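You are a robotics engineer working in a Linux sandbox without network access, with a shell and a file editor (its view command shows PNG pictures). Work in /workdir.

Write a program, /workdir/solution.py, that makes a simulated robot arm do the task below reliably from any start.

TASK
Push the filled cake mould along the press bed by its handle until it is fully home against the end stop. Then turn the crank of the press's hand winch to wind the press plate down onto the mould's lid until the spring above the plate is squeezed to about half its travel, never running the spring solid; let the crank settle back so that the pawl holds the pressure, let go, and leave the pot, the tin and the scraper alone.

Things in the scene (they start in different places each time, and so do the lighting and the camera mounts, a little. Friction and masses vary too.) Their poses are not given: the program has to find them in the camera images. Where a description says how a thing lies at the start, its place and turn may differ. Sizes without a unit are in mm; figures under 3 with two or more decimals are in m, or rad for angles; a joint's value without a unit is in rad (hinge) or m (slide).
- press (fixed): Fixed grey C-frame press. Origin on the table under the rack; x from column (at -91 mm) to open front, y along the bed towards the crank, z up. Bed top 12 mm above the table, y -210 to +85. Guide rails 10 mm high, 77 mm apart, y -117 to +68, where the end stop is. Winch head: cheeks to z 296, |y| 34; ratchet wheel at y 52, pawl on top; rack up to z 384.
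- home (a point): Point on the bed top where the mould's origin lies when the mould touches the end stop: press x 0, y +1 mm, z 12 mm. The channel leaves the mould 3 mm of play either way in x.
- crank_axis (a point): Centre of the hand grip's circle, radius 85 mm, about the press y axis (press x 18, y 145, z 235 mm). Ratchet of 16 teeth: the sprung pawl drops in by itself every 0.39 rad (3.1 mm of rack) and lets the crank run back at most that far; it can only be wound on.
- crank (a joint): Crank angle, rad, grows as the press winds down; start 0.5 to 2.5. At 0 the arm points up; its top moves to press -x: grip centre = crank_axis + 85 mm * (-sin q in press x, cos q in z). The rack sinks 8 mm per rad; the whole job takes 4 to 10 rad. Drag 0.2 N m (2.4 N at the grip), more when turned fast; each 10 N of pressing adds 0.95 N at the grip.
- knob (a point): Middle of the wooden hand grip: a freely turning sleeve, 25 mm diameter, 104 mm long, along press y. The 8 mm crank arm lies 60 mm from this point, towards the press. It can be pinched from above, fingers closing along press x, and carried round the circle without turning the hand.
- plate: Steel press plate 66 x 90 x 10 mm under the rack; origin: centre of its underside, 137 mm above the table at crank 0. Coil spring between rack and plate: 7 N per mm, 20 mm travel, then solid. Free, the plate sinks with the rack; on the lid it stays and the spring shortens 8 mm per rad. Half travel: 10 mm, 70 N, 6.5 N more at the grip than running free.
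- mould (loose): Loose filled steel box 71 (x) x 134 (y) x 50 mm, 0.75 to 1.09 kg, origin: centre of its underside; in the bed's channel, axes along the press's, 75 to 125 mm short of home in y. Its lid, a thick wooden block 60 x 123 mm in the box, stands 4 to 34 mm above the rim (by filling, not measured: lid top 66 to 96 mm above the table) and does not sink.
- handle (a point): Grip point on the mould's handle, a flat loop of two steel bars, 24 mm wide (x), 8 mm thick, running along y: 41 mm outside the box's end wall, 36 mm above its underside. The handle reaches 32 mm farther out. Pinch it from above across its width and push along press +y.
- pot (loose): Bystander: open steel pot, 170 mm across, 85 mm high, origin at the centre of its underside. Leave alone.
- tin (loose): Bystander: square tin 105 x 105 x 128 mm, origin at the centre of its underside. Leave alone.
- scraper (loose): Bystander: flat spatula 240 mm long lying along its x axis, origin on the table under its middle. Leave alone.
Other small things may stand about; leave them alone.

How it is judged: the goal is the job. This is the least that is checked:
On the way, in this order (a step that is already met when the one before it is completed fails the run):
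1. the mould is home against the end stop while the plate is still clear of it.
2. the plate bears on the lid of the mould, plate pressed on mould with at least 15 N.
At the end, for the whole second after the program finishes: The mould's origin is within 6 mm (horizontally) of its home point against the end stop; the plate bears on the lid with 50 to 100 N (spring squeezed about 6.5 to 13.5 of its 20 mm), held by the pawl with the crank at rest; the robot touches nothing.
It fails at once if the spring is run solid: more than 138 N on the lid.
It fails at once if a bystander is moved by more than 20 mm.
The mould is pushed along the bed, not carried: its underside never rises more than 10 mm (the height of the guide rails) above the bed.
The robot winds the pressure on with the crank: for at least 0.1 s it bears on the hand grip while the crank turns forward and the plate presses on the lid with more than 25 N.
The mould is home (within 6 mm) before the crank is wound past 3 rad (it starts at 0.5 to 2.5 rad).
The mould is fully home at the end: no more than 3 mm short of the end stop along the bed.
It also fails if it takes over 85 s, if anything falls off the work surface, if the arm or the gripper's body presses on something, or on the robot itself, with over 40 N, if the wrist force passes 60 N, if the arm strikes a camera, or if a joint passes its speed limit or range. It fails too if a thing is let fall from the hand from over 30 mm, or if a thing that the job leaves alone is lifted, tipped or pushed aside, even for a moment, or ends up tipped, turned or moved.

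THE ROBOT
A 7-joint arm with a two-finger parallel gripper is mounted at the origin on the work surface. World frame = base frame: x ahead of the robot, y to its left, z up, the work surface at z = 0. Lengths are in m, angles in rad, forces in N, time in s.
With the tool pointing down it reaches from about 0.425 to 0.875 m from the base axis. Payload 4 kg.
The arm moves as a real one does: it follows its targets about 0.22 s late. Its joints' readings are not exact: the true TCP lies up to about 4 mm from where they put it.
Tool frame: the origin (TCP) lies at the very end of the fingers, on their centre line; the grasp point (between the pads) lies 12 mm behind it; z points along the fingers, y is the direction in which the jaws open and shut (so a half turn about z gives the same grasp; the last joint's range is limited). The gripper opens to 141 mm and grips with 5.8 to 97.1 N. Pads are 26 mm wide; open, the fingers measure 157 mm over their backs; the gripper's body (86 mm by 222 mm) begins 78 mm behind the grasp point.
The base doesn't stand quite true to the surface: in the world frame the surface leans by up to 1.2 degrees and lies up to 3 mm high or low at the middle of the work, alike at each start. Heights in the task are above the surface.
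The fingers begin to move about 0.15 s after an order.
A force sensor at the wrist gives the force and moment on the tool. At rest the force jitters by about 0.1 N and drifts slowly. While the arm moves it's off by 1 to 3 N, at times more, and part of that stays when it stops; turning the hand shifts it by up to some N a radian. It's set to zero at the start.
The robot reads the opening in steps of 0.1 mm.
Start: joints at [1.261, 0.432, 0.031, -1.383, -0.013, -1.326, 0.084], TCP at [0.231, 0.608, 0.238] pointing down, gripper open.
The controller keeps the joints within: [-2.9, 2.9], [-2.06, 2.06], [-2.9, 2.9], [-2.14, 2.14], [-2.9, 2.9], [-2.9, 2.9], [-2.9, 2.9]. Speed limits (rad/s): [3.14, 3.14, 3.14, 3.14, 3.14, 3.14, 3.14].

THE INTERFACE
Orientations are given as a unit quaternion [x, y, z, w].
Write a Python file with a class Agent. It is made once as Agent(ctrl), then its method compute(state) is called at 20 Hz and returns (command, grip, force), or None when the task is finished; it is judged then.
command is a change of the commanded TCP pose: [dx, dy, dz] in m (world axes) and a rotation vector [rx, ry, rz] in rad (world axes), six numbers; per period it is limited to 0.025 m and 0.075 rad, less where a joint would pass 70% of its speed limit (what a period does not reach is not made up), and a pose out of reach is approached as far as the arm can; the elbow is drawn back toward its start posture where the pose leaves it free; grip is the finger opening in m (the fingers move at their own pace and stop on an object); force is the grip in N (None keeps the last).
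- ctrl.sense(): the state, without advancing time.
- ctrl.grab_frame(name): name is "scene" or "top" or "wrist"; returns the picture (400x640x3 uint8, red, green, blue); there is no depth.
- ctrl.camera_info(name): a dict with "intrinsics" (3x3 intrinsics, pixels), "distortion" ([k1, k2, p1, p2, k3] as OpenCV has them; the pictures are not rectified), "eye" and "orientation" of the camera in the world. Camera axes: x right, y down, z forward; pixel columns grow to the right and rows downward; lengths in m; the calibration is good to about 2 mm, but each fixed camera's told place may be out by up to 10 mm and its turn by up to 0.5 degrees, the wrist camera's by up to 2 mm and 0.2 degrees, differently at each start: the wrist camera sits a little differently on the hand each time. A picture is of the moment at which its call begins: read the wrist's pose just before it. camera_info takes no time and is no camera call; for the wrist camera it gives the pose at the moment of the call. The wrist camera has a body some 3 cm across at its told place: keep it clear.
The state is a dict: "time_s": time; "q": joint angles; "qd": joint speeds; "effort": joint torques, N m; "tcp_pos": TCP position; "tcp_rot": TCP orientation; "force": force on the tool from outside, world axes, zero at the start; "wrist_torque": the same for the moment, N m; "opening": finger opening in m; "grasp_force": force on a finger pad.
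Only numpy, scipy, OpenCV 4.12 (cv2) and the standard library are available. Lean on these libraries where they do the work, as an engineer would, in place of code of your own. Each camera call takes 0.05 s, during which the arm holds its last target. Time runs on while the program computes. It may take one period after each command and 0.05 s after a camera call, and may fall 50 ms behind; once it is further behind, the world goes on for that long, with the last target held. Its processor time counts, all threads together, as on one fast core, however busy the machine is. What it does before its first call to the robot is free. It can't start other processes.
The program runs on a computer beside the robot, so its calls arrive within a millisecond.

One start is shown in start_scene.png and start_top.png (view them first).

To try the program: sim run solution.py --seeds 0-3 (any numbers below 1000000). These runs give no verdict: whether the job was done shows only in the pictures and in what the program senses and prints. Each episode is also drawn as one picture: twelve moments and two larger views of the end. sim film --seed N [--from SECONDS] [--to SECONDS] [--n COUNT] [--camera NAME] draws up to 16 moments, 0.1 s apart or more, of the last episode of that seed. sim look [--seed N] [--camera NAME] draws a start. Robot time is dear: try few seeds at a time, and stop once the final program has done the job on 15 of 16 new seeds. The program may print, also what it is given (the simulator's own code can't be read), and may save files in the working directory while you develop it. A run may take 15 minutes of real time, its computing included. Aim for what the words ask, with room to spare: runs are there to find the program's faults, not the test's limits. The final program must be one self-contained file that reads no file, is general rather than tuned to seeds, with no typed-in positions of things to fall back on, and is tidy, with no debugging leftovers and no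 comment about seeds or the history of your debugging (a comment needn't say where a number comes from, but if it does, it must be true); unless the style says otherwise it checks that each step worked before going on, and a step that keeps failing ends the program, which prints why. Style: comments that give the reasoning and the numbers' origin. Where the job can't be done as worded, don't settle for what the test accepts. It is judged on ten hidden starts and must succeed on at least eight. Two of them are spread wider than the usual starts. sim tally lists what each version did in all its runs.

```bash
cd /workdir; ls -la; sim --help; nproc
```

View /workdir/start_scene.png

View /workdir/start_top.png

```text
total 684
drwxr-xr-x  3 agent agent   4096 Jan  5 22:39 .
drwxr-xr-x 23 root  root    4096 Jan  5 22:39 ..
drwxr-xr-x  2 agent agent   4096 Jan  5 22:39 pics
-rw-r--r--  1 agent agent 342909 Jan  1  1970 start_scene.png
-rw-r--r--  1 agent agent 341392 Jan  1  1970 start_top.png
usage: sim [-h] {run,look,film,tally} ...

positional arguments:
  {run,look,film,tally}

options:
  -h, --help            show this help message and exit
4
```

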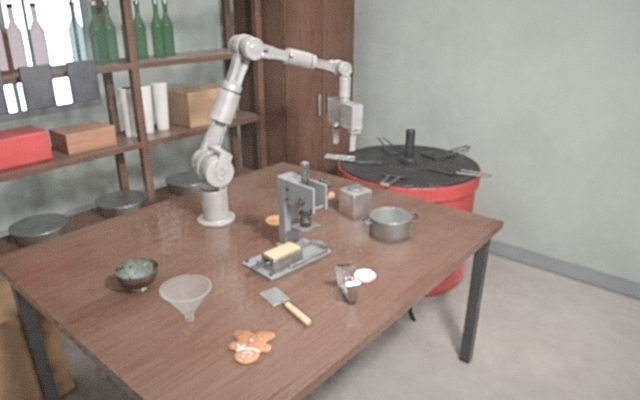

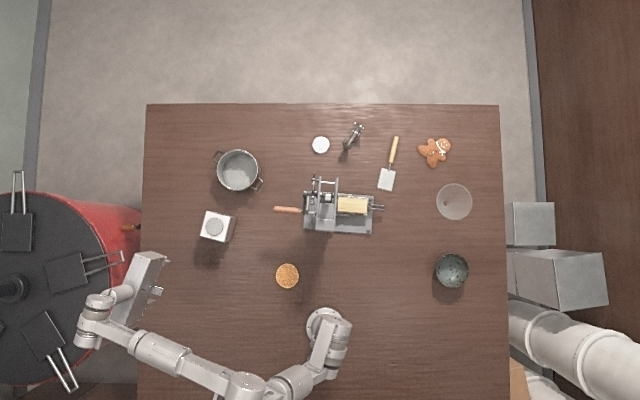

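```bash
cd /workdir; for c in run look film tally; do sim $c --help; done; for s in 1 2 3 4 5 6; do sim look --seed $s --camera top; done; sim look --seed 1 --camera wrist; ls pics; python3 -c "import cv2,scipy,numpy;print(cv2.__version__,scipy.__version__,numpy.__version__)"; python3 -c "import matplotlib"
```

```text
usage: sim run [-h] [--seeds SEEDS] [--film] program

positional arguments:
  program

options:
  -h, --help     show this help message and exit
  --seeds SEEDS
  --film
usage: sim look [-h] [--seed SEED] [--camera CAMERA]

options:
  -h, --help       show this help message and exit
  --seed SEED
  --camera CAMERA
usage: sim film [-h] [--seed SEED] [--from START] [--to STOP] [--n N]
                [--camera CAMERA]

options:
  -h, --help       show this help message and exit
  --seed SEED
  --from START
  --to STOP
  --n N
  --camera CAMERA
usage: sim tally [-h] [program]

positional arguments:
  program

options:
  -h, --help  show this help message and exit
picture: /workdir/pics/look_1.png
picture: /workdir/pics/look_2.png
picture: /workdir/pics/look_3.png
picture: /workdir/pics/look_4.png
picture: /workdir/pics/look_5.png
picture: /workdir/pics/look_6.png
picture: /workdir/pics/look_7.png
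look_1.png
look_2.png
look_3.png
look_4.png
look_5.png
look_6.png
look_7.png
4.12.0 1.16.1 2.3.5
Traceback (most recent call last):
  File "<string>", line 1, in <module>
    import matplotlib
ModuleNotFoundError: No module named 'matplotlib'
```

```bash
cd /workdir; python3 -c "
import cv2,numpy as np
I=[cv2.imread(f'pics/look_{i}.png') for i in range(1,8)]
print([i.shape for i in I])
cv2.imwrite('m.png',np.vstack([np.hstack(I[i:i+2]) for i in (0,2,4)]))"
```

View /workdir/m.png

View /workdir/pics/look_7.png

```text
[(400, 640, 3), (400, 640, 3), (400, 640, 3), (400, 640, 3), (400, 640, 3), (400, 640, 3), (400, 640, 3)]
```

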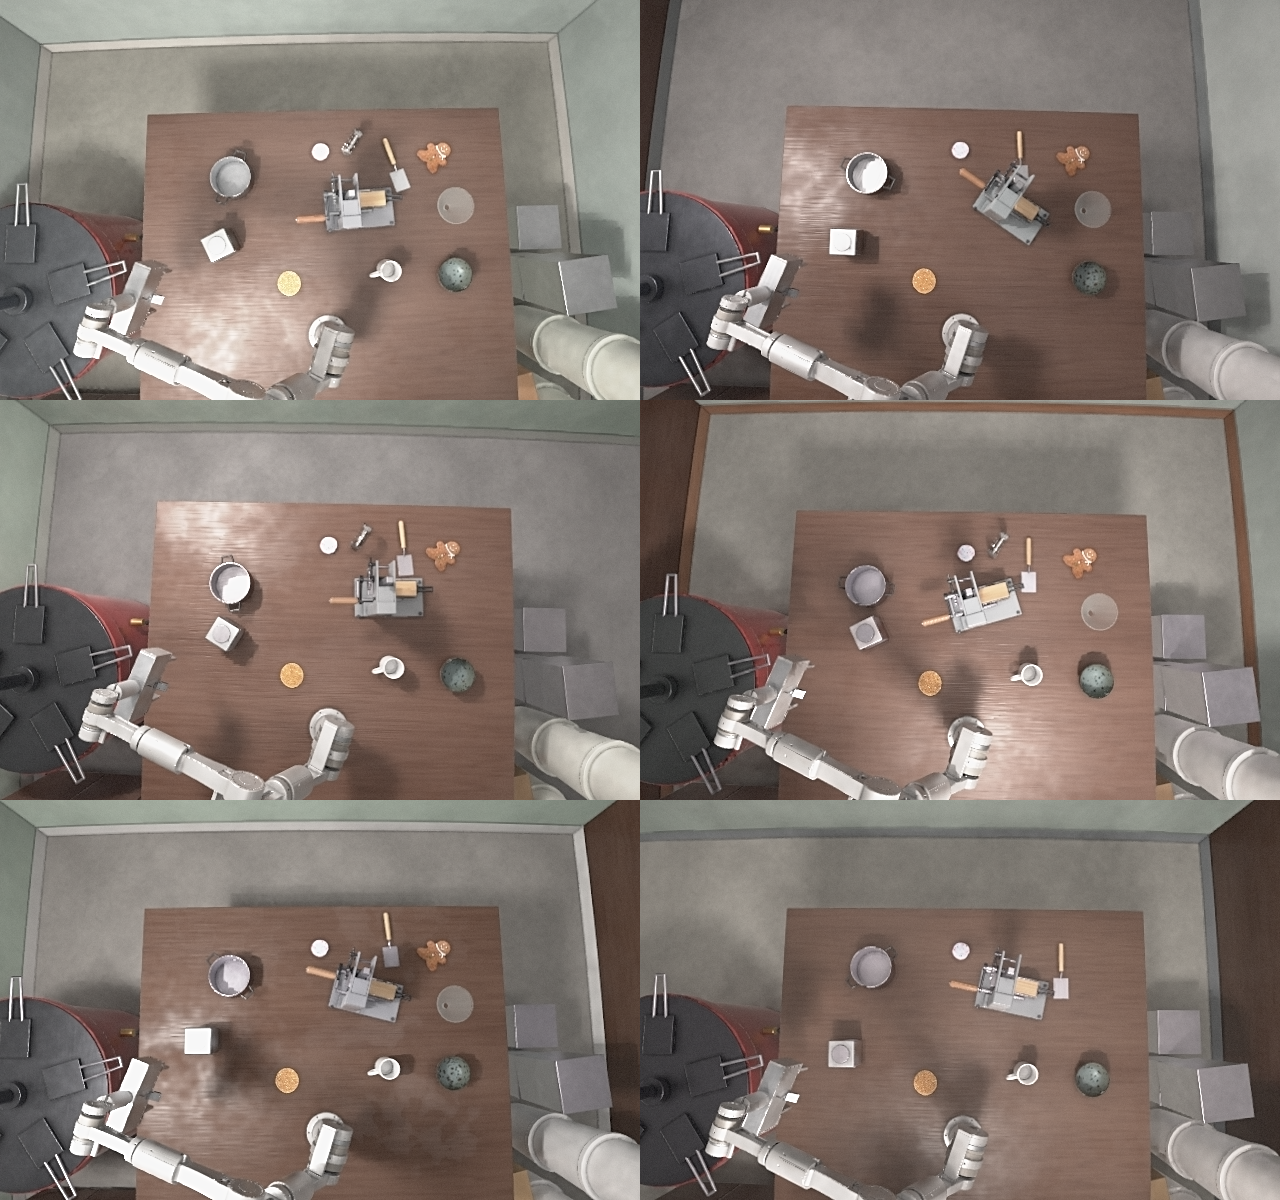

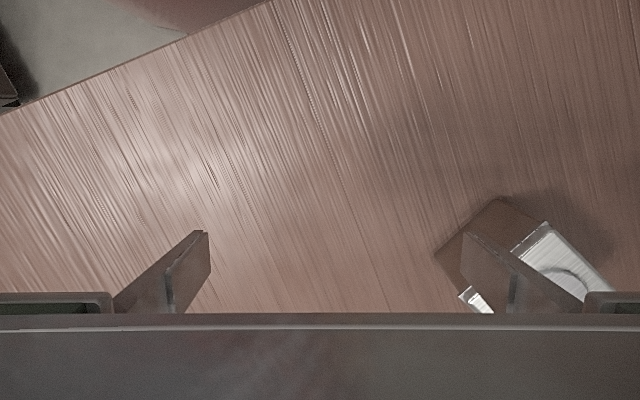

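```bash
cd /workdir; mkdir -p d; cat > p0.py <<'E'
import numpy as np,cv2,pickle,time
class Agent:
    def __init__(s,c): s.c=c
    def compute(s,st):
        d={'st':st}
        for n in('top','scene','wrist'):
            d[n]=(s.c.camera_info(n),s.c.grab_frame(n))
        pickle.dump(d,open(f'/workdir/d/s_{time.time_ns()}.pk','wb'))
        print(st,[d[n][0] for n in('top','scene','wrist')])
        return None
E
time sim run p0.py --seeds 0; ls d; sim tally
```

```text
seed 0: ran (1.45 s)
  peaks (forces smoothed over 0.04 s; joint_speed as a share of its limit): {'wrist_N': 0.1, 'joint_speed': 0.0}
  printed:
    {'time_s': 0.0, 'q': array([ 1.25774951,  0.4325172 ,  0.03424199, -1.38819707, -0.01323387,
           -1.32734859,  0.08529036]), 'qd': array([-6.19638584e-04, -8.69720141e-04, -7.24583290e-04, -3.77481070e-04,
            1.23072702e-03,  1.23478434e-03, -7.66540865e-05]), 'effort': array([-1.77299583e-02, -4.37231659e+01, -1.76926203e+00,  1.47906130e+01,
           -1.61656857e+00, -1.10205929e-01,  3.24278554e-02]), 'tcp_pos': array([0.22993514, 0.60524611, 0.23621394]), 'tcp_rot': array([ 0.82339977,  0.56745269, -0.00288679,  0.00138741]), 'force': array([0., 0., 0.]), 'wrist_torque': array([-0.00428694, -0.00277295, -0.00644824]), 'grasp_force': 0.0, 'opening': 0.140539} [{'intrinsics': array([[347.06358753,   0.        , 319.28307741],
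           [  0.        , 347.06358753, 194.81846901],
           [  0.        ,   0.        ,   1.        ]]), 'distortion': array([-0.04660355,  0.        ,  0.        ,  0.        ,  0.        ]), 'eye': array([0.43405941, 0.03556027, 1.48105392]), 'orientation': array([-0.70270475,  0.70955182, -0.04055486,  0.03312943])}, {'intrinsics': array([[493.60150813,   0.        , 320.30322129],
           [  0.        , 493.60150813, 204.96552484],
           [  0.        ,   0.        ,   1.        ]]), 'distortion': array([-0.0674661,  0.       ,  0.       ,  0.       ,  0.       ]), 'eye': array([ 1.59901257, -1.22706304,  0.92913671]), 'orientation': array([ 0.78950885,  0.28367622, -0.18356505, -0.5123548 ])}, {'intrinsics': array([[374.4447464 ,   0.        , 319.78241504],
           [  0.        , 374.4447464 , 200.24771435],
           [  0.        ,   0.        ,   1.        ]]), 'distortion': array([0.02649015, 0.        , 0.        , 0.        , 0.        ]), 'eye': array([0.24971748, 0.68428896, 0.43300503]), 'orientation': array([ 0.97509077, -0.17929808, -0.02416797,  0.12832027])}]
1 run
s_1799214532759210857.pk
version 1, p0.py: 1 runs, on seeds 0; peak wrist force 0 N, highest fall 0 mm, largest shift of a thing to be left alone 0 mm
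The program as it stands hasn't run.

real	0m8.212s
user	0m0.051s
sys	0m0.027s
```

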